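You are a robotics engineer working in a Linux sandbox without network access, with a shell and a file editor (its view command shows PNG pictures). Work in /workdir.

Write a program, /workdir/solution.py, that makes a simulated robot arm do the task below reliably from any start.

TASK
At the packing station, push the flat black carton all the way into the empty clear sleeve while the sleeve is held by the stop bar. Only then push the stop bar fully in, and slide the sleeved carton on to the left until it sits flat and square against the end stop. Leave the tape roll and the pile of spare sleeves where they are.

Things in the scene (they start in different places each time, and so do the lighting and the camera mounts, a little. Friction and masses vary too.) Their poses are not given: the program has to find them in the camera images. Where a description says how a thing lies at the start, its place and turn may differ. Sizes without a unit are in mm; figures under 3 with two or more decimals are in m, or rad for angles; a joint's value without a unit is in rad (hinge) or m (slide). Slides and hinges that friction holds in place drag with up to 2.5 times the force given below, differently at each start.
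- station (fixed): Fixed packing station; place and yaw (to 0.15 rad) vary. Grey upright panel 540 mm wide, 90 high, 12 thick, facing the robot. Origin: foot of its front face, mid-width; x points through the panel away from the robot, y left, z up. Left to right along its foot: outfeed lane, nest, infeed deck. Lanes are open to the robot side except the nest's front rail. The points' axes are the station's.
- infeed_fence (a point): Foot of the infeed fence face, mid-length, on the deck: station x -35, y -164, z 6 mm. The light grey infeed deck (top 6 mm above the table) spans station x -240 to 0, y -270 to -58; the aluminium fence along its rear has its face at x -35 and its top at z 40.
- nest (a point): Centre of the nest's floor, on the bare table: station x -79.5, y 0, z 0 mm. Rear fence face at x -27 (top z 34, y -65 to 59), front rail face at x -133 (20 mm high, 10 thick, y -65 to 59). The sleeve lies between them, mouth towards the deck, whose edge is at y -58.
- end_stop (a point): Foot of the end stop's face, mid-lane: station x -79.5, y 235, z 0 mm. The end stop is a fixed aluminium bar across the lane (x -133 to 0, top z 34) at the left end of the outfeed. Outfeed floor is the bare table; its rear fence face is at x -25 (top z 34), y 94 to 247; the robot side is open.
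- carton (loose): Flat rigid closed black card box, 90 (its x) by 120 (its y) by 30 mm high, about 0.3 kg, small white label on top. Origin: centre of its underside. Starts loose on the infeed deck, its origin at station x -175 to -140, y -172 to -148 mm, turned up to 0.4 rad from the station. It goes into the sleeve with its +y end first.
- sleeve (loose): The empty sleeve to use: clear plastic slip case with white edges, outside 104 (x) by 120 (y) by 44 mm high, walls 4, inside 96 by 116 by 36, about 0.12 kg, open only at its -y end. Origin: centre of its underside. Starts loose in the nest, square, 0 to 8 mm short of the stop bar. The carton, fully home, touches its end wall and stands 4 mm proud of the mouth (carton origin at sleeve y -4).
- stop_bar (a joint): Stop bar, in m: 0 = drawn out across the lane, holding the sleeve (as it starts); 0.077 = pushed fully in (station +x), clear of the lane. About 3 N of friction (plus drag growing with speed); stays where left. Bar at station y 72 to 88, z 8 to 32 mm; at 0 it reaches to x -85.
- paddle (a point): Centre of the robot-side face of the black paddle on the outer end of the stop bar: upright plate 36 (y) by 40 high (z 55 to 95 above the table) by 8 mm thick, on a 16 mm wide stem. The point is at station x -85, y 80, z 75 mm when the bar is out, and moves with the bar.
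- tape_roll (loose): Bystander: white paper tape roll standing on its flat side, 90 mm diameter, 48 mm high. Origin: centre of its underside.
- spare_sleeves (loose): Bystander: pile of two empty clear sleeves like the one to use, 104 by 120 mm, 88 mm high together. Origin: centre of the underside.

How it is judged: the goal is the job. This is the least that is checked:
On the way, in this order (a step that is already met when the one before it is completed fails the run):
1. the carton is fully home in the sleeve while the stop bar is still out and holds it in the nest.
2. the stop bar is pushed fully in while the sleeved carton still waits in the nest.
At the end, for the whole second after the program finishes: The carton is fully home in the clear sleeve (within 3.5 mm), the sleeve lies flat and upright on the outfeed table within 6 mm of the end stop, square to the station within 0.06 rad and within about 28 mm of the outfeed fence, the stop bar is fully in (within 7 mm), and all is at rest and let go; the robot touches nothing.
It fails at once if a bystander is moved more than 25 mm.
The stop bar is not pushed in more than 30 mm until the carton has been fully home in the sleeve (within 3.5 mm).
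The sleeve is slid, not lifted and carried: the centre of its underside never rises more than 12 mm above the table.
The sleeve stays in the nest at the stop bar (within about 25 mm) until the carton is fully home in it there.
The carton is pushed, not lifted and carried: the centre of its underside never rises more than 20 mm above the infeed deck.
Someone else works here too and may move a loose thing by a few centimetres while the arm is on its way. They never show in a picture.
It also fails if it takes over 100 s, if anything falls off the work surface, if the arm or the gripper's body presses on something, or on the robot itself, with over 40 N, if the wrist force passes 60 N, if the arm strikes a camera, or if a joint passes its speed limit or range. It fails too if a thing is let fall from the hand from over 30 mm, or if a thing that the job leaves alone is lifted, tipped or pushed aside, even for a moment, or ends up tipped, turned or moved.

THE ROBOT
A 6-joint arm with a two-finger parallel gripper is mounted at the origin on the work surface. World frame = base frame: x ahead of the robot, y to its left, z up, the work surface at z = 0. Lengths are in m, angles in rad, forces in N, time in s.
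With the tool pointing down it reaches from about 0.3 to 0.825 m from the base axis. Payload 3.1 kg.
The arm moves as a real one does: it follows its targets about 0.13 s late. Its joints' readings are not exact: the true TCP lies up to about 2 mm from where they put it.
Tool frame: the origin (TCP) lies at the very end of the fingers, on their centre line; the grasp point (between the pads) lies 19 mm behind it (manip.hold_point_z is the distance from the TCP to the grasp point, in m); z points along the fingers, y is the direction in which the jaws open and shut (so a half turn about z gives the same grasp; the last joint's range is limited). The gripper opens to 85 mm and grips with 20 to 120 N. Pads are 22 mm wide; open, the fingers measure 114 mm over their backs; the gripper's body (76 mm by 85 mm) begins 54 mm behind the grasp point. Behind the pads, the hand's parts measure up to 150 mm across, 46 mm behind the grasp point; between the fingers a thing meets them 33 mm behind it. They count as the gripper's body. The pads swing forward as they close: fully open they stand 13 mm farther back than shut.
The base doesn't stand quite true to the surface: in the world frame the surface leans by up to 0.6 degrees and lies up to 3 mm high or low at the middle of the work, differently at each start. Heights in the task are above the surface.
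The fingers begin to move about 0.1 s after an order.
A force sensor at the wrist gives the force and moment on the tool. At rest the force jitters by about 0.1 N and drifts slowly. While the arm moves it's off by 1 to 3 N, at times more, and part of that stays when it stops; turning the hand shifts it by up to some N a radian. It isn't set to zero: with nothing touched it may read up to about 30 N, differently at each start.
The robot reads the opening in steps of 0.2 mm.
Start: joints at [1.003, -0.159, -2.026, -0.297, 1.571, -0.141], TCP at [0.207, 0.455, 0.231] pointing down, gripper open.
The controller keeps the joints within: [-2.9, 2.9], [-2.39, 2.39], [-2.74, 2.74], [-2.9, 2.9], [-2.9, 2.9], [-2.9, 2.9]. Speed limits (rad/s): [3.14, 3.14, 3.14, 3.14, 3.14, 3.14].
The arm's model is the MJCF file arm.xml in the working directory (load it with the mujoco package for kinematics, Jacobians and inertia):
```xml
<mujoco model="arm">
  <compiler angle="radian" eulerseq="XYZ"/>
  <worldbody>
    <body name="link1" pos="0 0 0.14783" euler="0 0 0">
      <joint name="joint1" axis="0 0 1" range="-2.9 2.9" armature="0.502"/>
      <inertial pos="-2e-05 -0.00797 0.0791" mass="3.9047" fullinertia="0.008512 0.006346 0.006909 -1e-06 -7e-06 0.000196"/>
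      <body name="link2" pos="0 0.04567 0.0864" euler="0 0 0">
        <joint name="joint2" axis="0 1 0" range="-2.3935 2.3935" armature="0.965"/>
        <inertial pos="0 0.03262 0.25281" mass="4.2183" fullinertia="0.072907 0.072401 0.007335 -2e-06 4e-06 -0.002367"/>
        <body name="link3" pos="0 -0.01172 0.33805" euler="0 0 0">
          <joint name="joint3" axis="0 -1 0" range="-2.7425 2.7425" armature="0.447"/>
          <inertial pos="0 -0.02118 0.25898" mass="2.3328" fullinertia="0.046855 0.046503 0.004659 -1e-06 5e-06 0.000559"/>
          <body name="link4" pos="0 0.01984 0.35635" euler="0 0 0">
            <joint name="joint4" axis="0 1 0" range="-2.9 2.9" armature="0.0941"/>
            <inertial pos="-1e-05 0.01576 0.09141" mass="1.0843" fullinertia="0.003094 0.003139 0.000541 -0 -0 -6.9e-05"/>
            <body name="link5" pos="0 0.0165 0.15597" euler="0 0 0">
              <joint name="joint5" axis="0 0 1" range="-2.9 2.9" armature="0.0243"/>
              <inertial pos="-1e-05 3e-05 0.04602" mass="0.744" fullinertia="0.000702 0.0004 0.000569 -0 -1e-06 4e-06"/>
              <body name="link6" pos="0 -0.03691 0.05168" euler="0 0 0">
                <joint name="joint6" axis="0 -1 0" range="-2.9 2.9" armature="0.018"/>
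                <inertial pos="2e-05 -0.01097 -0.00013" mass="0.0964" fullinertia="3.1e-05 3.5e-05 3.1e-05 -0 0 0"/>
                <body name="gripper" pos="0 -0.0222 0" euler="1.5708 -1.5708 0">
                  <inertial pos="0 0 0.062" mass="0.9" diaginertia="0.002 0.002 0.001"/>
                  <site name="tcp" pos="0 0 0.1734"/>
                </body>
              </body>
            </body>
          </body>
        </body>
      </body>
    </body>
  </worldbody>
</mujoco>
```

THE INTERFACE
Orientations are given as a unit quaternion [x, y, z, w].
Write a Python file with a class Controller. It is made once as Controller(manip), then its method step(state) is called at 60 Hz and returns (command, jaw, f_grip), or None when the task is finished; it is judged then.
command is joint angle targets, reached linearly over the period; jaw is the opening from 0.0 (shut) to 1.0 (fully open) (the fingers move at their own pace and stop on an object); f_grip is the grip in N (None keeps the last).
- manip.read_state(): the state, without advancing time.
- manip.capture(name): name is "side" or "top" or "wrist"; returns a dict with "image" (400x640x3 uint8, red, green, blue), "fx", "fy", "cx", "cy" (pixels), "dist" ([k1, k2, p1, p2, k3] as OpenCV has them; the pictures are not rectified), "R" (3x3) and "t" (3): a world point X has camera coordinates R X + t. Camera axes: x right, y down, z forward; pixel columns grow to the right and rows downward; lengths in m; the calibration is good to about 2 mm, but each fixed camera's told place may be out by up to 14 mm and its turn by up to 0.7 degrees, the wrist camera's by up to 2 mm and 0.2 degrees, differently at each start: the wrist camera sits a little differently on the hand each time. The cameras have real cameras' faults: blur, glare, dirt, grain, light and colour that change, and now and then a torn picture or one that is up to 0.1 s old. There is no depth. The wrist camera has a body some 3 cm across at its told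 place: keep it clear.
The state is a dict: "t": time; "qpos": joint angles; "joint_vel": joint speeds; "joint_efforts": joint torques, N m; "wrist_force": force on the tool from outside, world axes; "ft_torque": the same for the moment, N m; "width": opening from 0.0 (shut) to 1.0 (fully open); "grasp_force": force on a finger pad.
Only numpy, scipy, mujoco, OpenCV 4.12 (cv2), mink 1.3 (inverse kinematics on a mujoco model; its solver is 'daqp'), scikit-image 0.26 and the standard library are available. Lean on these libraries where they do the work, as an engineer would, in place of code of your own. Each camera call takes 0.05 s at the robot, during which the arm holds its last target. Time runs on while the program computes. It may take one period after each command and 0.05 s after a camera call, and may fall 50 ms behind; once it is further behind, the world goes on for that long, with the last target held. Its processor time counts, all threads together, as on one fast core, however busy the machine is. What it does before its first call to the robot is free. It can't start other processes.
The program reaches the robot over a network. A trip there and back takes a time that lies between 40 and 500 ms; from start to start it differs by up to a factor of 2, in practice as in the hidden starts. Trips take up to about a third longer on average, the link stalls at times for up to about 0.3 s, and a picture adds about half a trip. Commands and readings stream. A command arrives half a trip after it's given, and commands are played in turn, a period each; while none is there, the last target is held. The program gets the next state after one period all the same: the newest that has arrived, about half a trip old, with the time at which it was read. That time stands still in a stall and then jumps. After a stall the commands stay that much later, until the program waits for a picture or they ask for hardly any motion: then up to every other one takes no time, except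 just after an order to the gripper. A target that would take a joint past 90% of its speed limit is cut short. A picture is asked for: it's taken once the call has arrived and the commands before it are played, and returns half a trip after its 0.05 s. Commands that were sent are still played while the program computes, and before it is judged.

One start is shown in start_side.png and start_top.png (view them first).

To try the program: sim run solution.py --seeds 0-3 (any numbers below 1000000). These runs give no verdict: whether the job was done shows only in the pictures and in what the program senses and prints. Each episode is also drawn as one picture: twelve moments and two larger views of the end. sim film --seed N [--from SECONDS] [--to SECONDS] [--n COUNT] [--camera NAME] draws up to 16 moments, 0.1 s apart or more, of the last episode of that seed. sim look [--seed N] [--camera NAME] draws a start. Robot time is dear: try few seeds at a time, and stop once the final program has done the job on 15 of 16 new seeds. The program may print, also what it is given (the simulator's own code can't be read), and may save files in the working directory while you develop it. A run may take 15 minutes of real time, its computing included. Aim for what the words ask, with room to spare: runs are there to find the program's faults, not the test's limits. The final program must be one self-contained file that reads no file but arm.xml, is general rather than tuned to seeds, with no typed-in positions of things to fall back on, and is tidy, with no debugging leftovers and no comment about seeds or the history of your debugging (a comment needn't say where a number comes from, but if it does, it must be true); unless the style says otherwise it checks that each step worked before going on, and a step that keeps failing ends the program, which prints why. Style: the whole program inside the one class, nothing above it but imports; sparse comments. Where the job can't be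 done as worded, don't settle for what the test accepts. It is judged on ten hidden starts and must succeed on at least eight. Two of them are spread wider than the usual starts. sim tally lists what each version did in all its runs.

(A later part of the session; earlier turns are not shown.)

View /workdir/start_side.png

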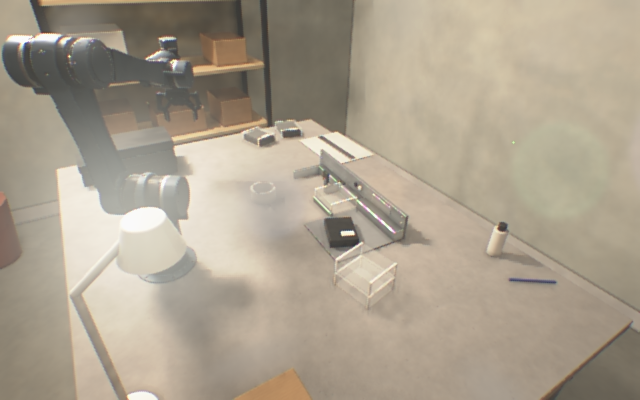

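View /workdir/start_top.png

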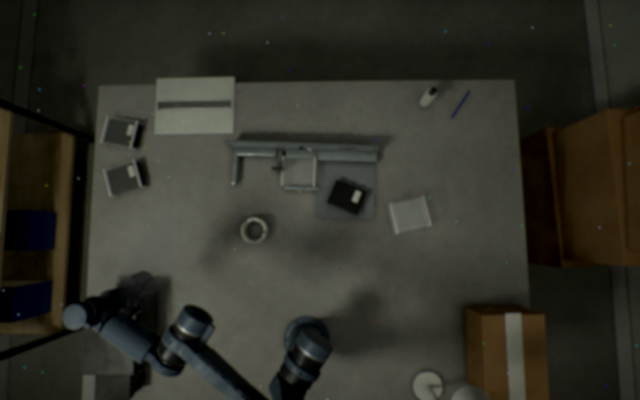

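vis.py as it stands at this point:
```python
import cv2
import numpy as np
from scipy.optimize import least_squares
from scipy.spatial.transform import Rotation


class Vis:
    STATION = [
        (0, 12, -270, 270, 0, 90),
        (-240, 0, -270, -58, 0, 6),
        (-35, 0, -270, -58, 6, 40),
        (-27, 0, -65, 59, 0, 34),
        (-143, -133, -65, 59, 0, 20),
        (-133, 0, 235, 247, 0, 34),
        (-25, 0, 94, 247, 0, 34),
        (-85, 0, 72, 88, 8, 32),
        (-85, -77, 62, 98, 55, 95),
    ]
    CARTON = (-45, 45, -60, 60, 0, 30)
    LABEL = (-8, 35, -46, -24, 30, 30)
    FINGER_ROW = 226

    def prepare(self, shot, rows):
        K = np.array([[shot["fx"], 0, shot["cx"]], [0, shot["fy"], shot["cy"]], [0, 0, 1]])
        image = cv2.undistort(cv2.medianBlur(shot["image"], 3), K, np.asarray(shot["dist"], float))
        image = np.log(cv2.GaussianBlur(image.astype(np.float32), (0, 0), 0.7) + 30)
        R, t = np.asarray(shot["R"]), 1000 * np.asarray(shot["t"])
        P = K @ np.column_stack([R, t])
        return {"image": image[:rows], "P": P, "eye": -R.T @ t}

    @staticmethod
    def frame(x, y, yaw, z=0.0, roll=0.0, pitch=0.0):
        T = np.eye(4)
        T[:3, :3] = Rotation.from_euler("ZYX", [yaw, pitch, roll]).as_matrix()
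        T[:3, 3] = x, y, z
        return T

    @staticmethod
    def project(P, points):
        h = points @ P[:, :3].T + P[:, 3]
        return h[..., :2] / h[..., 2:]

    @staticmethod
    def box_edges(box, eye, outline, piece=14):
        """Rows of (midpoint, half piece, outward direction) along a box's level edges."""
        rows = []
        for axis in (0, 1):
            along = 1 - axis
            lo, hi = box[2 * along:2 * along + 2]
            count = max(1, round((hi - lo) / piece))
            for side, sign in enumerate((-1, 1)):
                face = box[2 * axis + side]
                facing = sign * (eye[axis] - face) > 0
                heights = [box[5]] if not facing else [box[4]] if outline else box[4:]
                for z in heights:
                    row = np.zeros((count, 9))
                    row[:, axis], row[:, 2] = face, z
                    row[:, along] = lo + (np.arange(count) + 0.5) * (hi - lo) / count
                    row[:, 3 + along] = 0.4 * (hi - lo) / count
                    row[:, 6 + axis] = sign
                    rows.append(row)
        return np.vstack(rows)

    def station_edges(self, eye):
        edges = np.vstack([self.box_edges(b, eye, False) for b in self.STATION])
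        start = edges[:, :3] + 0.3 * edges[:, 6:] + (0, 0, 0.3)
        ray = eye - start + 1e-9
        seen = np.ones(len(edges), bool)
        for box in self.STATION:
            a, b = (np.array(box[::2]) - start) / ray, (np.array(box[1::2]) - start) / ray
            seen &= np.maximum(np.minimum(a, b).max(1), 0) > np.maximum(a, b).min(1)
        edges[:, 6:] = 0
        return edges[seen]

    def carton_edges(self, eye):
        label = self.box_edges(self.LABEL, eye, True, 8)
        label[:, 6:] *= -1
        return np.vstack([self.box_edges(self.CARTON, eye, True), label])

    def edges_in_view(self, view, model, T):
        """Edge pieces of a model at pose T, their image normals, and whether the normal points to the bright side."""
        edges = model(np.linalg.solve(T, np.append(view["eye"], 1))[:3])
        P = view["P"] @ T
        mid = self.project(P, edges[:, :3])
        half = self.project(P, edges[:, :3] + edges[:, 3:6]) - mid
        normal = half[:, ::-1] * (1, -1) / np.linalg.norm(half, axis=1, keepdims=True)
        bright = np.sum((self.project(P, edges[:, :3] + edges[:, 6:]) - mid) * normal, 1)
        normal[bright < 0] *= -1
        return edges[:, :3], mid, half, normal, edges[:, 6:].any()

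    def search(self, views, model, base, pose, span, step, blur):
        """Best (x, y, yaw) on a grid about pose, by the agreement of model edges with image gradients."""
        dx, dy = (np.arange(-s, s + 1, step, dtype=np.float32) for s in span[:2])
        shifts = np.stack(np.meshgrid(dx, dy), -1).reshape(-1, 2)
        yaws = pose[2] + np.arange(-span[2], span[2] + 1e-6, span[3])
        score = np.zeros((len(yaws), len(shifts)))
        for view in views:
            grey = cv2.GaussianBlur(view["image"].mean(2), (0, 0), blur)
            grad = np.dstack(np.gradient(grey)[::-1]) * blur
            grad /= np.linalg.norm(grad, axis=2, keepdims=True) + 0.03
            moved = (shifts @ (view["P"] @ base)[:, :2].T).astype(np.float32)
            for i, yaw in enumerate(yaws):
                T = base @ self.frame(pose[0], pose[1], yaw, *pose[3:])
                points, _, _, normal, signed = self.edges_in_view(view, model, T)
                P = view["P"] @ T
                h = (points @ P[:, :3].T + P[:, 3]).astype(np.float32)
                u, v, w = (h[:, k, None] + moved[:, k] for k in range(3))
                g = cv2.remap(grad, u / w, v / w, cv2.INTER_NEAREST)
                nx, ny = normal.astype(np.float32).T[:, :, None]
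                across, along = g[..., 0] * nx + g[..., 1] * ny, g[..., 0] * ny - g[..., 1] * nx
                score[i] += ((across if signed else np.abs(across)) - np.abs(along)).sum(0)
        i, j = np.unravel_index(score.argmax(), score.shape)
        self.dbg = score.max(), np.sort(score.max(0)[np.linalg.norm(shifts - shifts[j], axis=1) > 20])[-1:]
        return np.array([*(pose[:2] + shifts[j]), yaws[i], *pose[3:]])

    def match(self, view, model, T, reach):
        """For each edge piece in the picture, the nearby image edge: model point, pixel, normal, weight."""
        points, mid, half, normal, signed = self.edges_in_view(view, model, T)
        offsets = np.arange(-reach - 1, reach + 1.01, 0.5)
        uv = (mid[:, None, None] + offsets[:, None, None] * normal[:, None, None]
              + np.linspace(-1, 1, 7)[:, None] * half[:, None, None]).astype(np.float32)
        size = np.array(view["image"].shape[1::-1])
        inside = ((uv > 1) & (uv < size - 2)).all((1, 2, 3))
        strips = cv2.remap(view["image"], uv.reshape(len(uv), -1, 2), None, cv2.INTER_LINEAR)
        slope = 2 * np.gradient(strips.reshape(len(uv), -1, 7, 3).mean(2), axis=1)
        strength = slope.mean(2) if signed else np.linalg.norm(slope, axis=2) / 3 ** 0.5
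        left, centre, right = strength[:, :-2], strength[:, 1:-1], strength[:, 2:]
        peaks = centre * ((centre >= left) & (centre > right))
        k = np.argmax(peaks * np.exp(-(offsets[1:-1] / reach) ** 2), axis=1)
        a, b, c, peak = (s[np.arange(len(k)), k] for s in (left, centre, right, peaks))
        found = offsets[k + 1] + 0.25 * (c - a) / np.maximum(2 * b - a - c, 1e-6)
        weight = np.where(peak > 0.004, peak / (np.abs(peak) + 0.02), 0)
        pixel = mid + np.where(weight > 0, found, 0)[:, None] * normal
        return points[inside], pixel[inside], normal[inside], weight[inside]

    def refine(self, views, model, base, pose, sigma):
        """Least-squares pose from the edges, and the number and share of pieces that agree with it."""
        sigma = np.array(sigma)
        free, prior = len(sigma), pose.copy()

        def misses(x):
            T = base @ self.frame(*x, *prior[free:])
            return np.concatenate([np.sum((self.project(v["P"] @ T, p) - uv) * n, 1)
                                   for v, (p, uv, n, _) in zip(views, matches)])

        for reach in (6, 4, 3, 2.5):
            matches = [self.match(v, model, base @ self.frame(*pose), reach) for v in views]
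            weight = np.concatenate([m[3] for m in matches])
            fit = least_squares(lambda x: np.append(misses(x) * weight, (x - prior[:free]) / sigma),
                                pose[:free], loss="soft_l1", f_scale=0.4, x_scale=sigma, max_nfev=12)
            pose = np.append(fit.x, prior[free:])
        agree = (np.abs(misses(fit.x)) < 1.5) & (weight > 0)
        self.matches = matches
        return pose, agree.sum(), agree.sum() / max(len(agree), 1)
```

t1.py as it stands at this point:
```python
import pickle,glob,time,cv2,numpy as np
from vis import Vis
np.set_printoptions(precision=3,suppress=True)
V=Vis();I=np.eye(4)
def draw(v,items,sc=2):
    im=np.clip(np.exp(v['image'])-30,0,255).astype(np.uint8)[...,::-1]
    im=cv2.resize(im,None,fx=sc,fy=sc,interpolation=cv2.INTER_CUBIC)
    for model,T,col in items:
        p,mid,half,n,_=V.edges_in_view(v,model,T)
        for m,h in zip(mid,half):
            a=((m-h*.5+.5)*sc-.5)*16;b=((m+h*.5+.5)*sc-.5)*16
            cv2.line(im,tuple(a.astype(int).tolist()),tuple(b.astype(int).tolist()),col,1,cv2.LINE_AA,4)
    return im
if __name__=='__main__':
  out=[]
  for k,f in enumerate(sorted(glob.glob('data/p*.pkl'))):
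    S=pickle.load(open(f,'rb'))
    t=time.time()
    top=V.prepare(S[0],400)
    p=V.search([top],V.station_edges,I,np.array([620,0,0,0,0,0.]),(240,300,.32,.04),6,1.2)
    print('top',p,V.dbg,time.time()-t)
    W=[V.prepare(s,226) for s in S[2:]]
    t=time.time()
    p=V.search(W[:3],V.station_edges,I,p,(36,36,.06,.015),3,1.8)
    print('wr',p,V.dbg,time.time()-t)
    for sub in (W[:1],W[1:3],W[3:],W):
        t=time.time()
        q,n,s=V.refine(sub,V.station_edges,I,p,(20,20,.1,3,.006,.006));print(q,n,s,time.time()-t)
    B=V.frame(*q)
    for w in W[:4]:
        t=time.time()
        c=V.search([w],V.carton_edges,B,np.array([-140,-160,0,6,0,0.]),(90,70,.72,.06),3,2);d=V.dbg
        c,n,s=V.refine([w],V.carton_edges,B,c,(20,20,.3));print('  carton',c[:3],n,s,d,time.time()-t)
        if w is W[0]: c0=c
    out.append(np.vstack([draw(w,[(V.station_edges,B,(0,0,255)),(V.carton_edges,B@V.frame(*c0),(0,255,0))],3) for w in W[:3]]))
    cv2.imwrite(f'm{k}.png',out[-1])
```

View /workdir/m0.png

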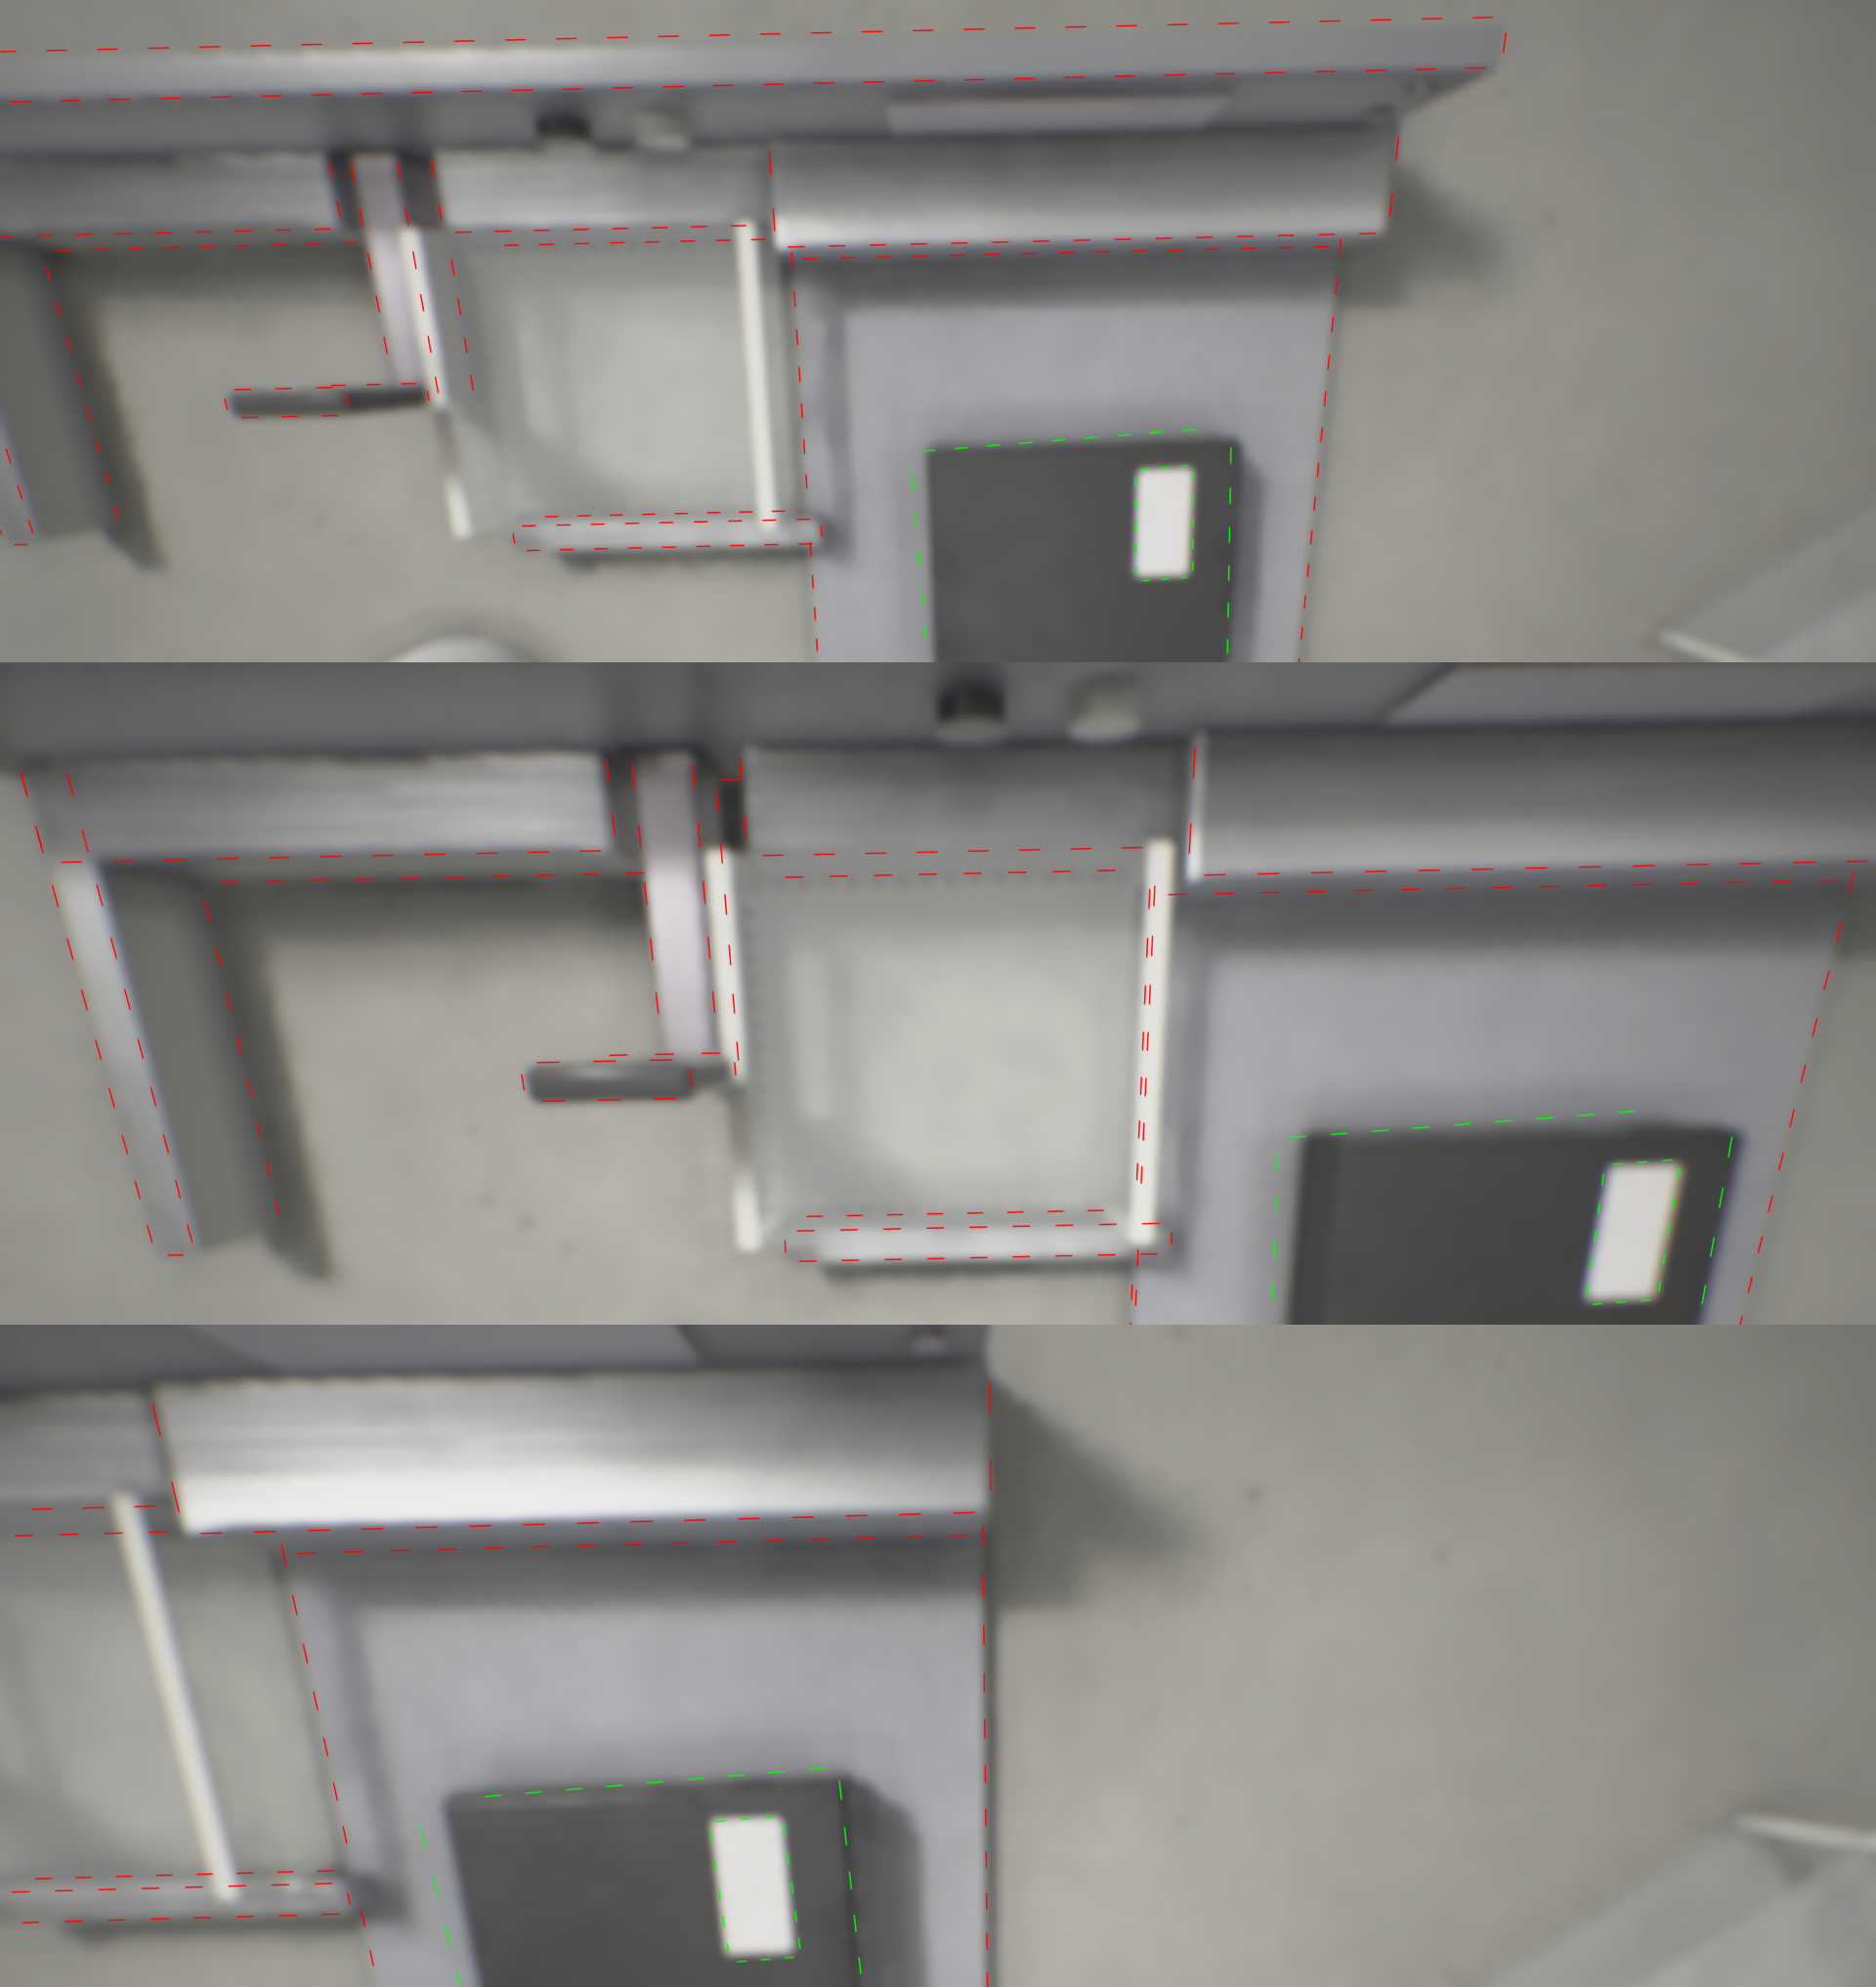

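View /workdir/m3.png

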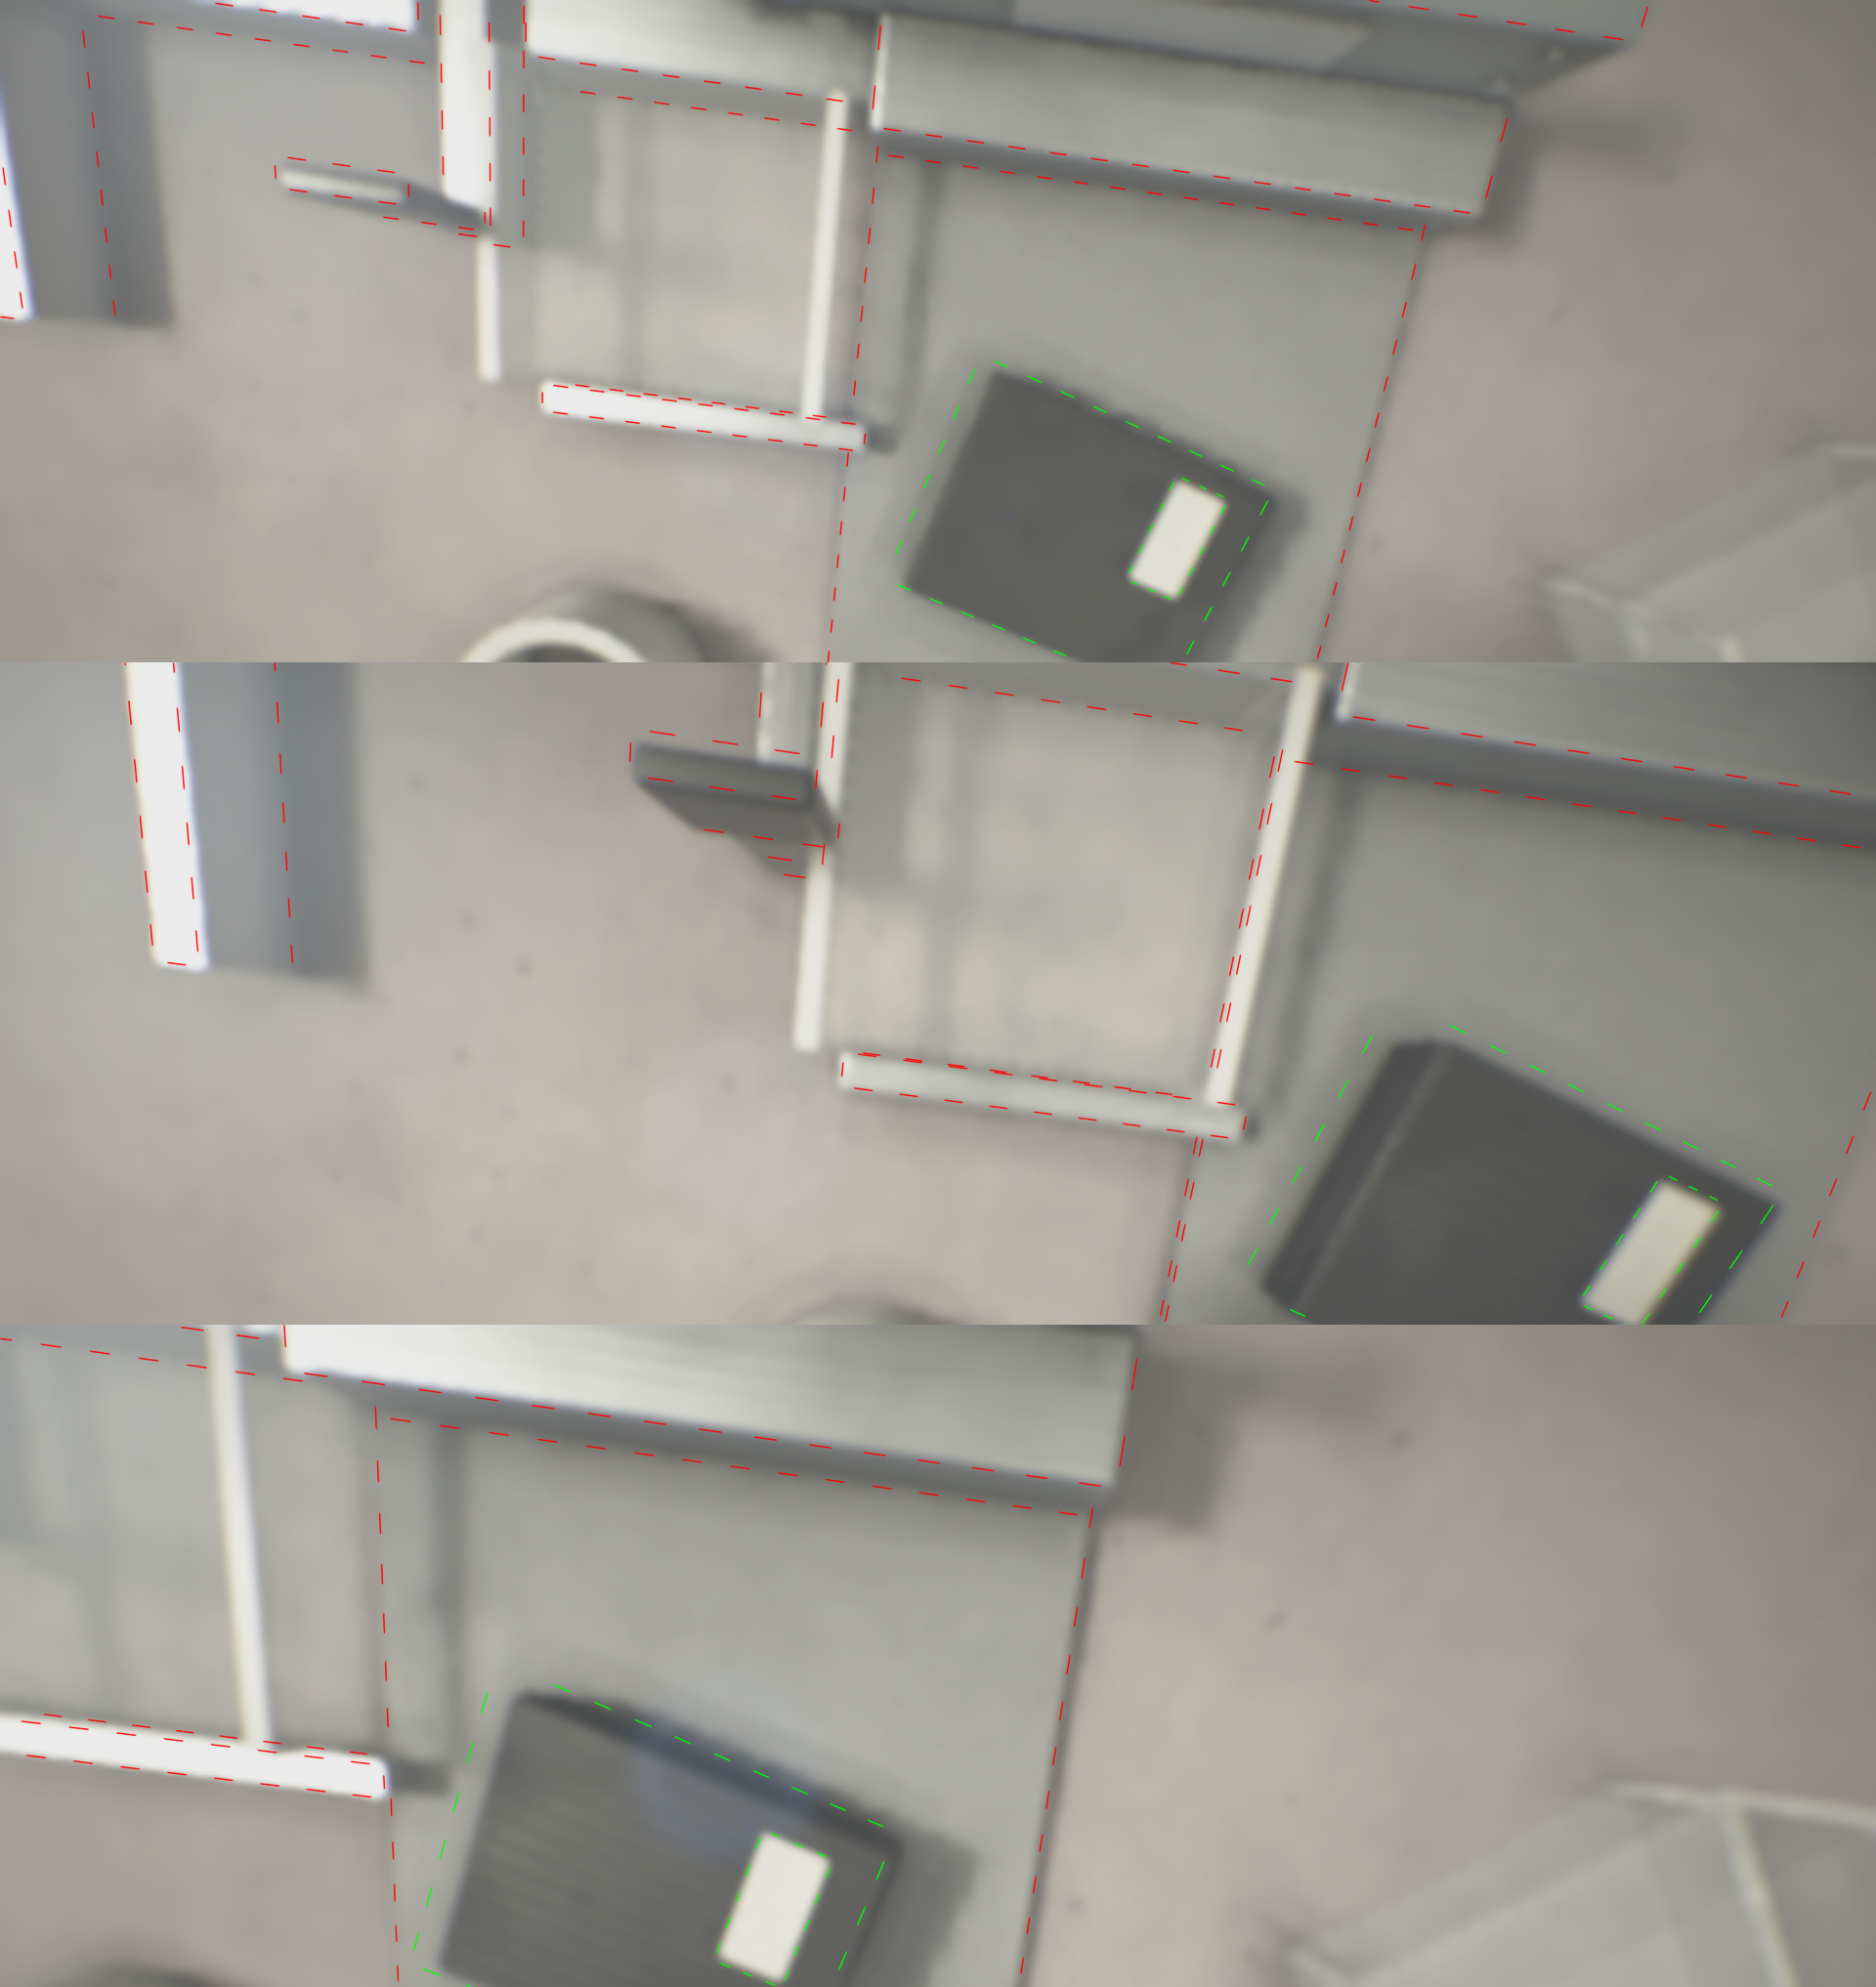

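```bash
cd /workdir; python - <<'E'
s=open('vis.py').read()
s=s.replace("image = np.log(cv2.GaussianBlur(image.astype(np.float32), (0, 0), 0.7) + 30)","image = cv2.GaussianBlur(image.astype(np.float32), (0, 0), 0.7) + 30")
s=s.replace('cv2.GaussianBlur(view["image"].mean(2), (0, 0), blur)','np.log(cv2.GaussianBlur(view["image"].mean(2), (0, 0), blur))')
s=s.replace("slope = 2 * np.gradient(strips.reshape(len(uv), -1, 7, 3).mean(2), axis=1)","""profile = strips.reshape(len(uv), -1, 7, 3).mean(2)
        slope = 2 * np.gradient(profile, axis=1) / profile.mean(1, keepdims=True)""")
s=s.replace("""        for reach in (6, 4, 3, 2.5):""","""        for reach in (6, 4, 3, 2.5, 2.5):""")
s=s.replace("""            fit = least_squares(lambda x: np.append(misses(x) * weight, (x - prior[:free]) / sigma),
                                pose[:free], loss="soft_l1", f_scale=0.4, x_scale=sigma, max_nfev=12)
""","""            weight = weight / np.hypot(1, 3 * misses(pose[:free]) / reach)
            fit = least_squares(lambda x: np.append(misses(x) * weight, (x - prior[:free]) / sigma),
                                pose[:free], x_scale=sigma, max_nfev=4)
""")
open('vis.py','w').write(s)
s=open('t1.py').read().replace("np.exp(v['image'])","v['image']").replace("(20,20,.1,3,.006,.006)","(20,20,.1,1,.002,.002)").replace("V=Vis()","cv2.setNumThreads(1);V=Vis()")
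open('t1.py','w').write(s)
E
cat > t2.py <<'E'
from t1 import *
out=[]
for k,f in enumerate(sorted(glob.glob('data/p*.pkl'))):
    S=pickle.load(open(f,'rb'))
    t=time.process_time()
    p=V.search([V.prepare(S[0],400)],V.station_edges,I,np.array([620,0,0,0,0,0.]),(240,320,.32,.04),8,1.4);print(p,V.dbg,time.process_time()-t)
    W=[V.prepare(s,226) for s in S[2:]]
    p=V.search(W[:3],V.station_edges,I,p,(45,45,.06,.015),3,1.8)
    for sub in (W[:1],W[1:3],W[3:],W):
        q,n,s=V.refine(sub,V.station_edges,I,p,(20,20,.1,1,.002,.002));print(q,n,s)
    B=V.frame(*q)
    c=V.search(W[:3],V.carton_edges,B,np.array([-140,-160,0,6,0,0.]),(90,70,.72,.06),3,2)
    c,n,s=V.refine(W[:3],lambda e:V.box_edges(V.CARTON,e,True),B,c,(20,20,.3));print('c',c,n,s)
    T=B@V.frame(*c)
    for w in W[:3]:
        H=(w['P']@T)@np.array([[.25,0,-60],[0,.25,-75],[0,0,30],[0,0,1]])
        r=cv2.warpPerspective(w['image'].mean(2),H,(480,600),flags=cv2.WARP_INVERSE_MAP|cv2.INTER_LINEAR)
        sub=r[70:260,170:410];m=sub>(np.percentile(sub,95)+np.percentile(sub,20))/2
        n,lab,st,_=cv2.connectedComponentsWithStats(m.astype(np.uint8));x,y,ww,hh,_=st[1+st[1:,4].argmax()]
        print('   label',(x+170)/4-60,(x+ww+170)/4-60,(y+70)/4-75,(y+hh+70)/4-75)
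E
python t2.py
```

```text
[596.    88.     0.04   0.     0.     0.  ] (np.float64(130.01991271972656), array([111.191])) 0.8761455919999999
[608.021  98.234   0.019   0.289   0.001  -0.   ] 142 0.6513761467889908
[608.198  98.454   0.023   0.108   0.001  -0.001] 169 0.6282527881040892
[606.803  98.023   0.026   0.862   0.001  -0.001] 136 0.7431693989071039
[607.753  98.008   0.023   0.752   0.003  -0.002] 419 0.6253731343283582
c [-151.621 -168.128    0.012    6.       0.       0.   ] 36 0.7058823529411765
   label -4.25 37.25 -41.25 -19.75
   label -4.5 37.0 -41.25 -19.5
   label -3.5 38.25 -41.25 -19.75
[604.    64.    -0.16   0.     0.     0.  ] (np.float64(121.59565734863281), array([93.237])) 0.768385259
[592.05   62.874  -0.147   1.84    0.001  -0.   ] 172 0.7610619469026548
[591.892  62.445  -0.146   2.15    0.002   0.   ] 175 0.6294964028776978
[592.763  59.988  -0.147   2.442  -0.      0.001] 117 0.6964285714285714
[591.859  61.904  -0.146   3.262   0.003  -0.   ] 411 0.6134328358208955
c [-157.541 -150.417   -0.411    6.       0.       0.   ] 24 0.8275862068965517
   label 17.0 42.5 -50.75 -10.0
/workdir/vis.py:126: RuntimeWarning: invalid value encountered in divide
  slope = 2 * np.gradient(profile, axis=1) / profile.mean(1, keepdims=True)
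Traceback (most recent call last):
  File "/workdir/t2.py", line 19, in <module>
    n,lab,st,_=cv2.connectedComponentsWithStats(m.astype(np.uint8));x,y,ww,hh,_=st[1+st[1:,4].argmax()]
                                                                                     ~~~~~~~~~~~~~~~^^
ValueError: attempt to get argmax of an empty sequence
```

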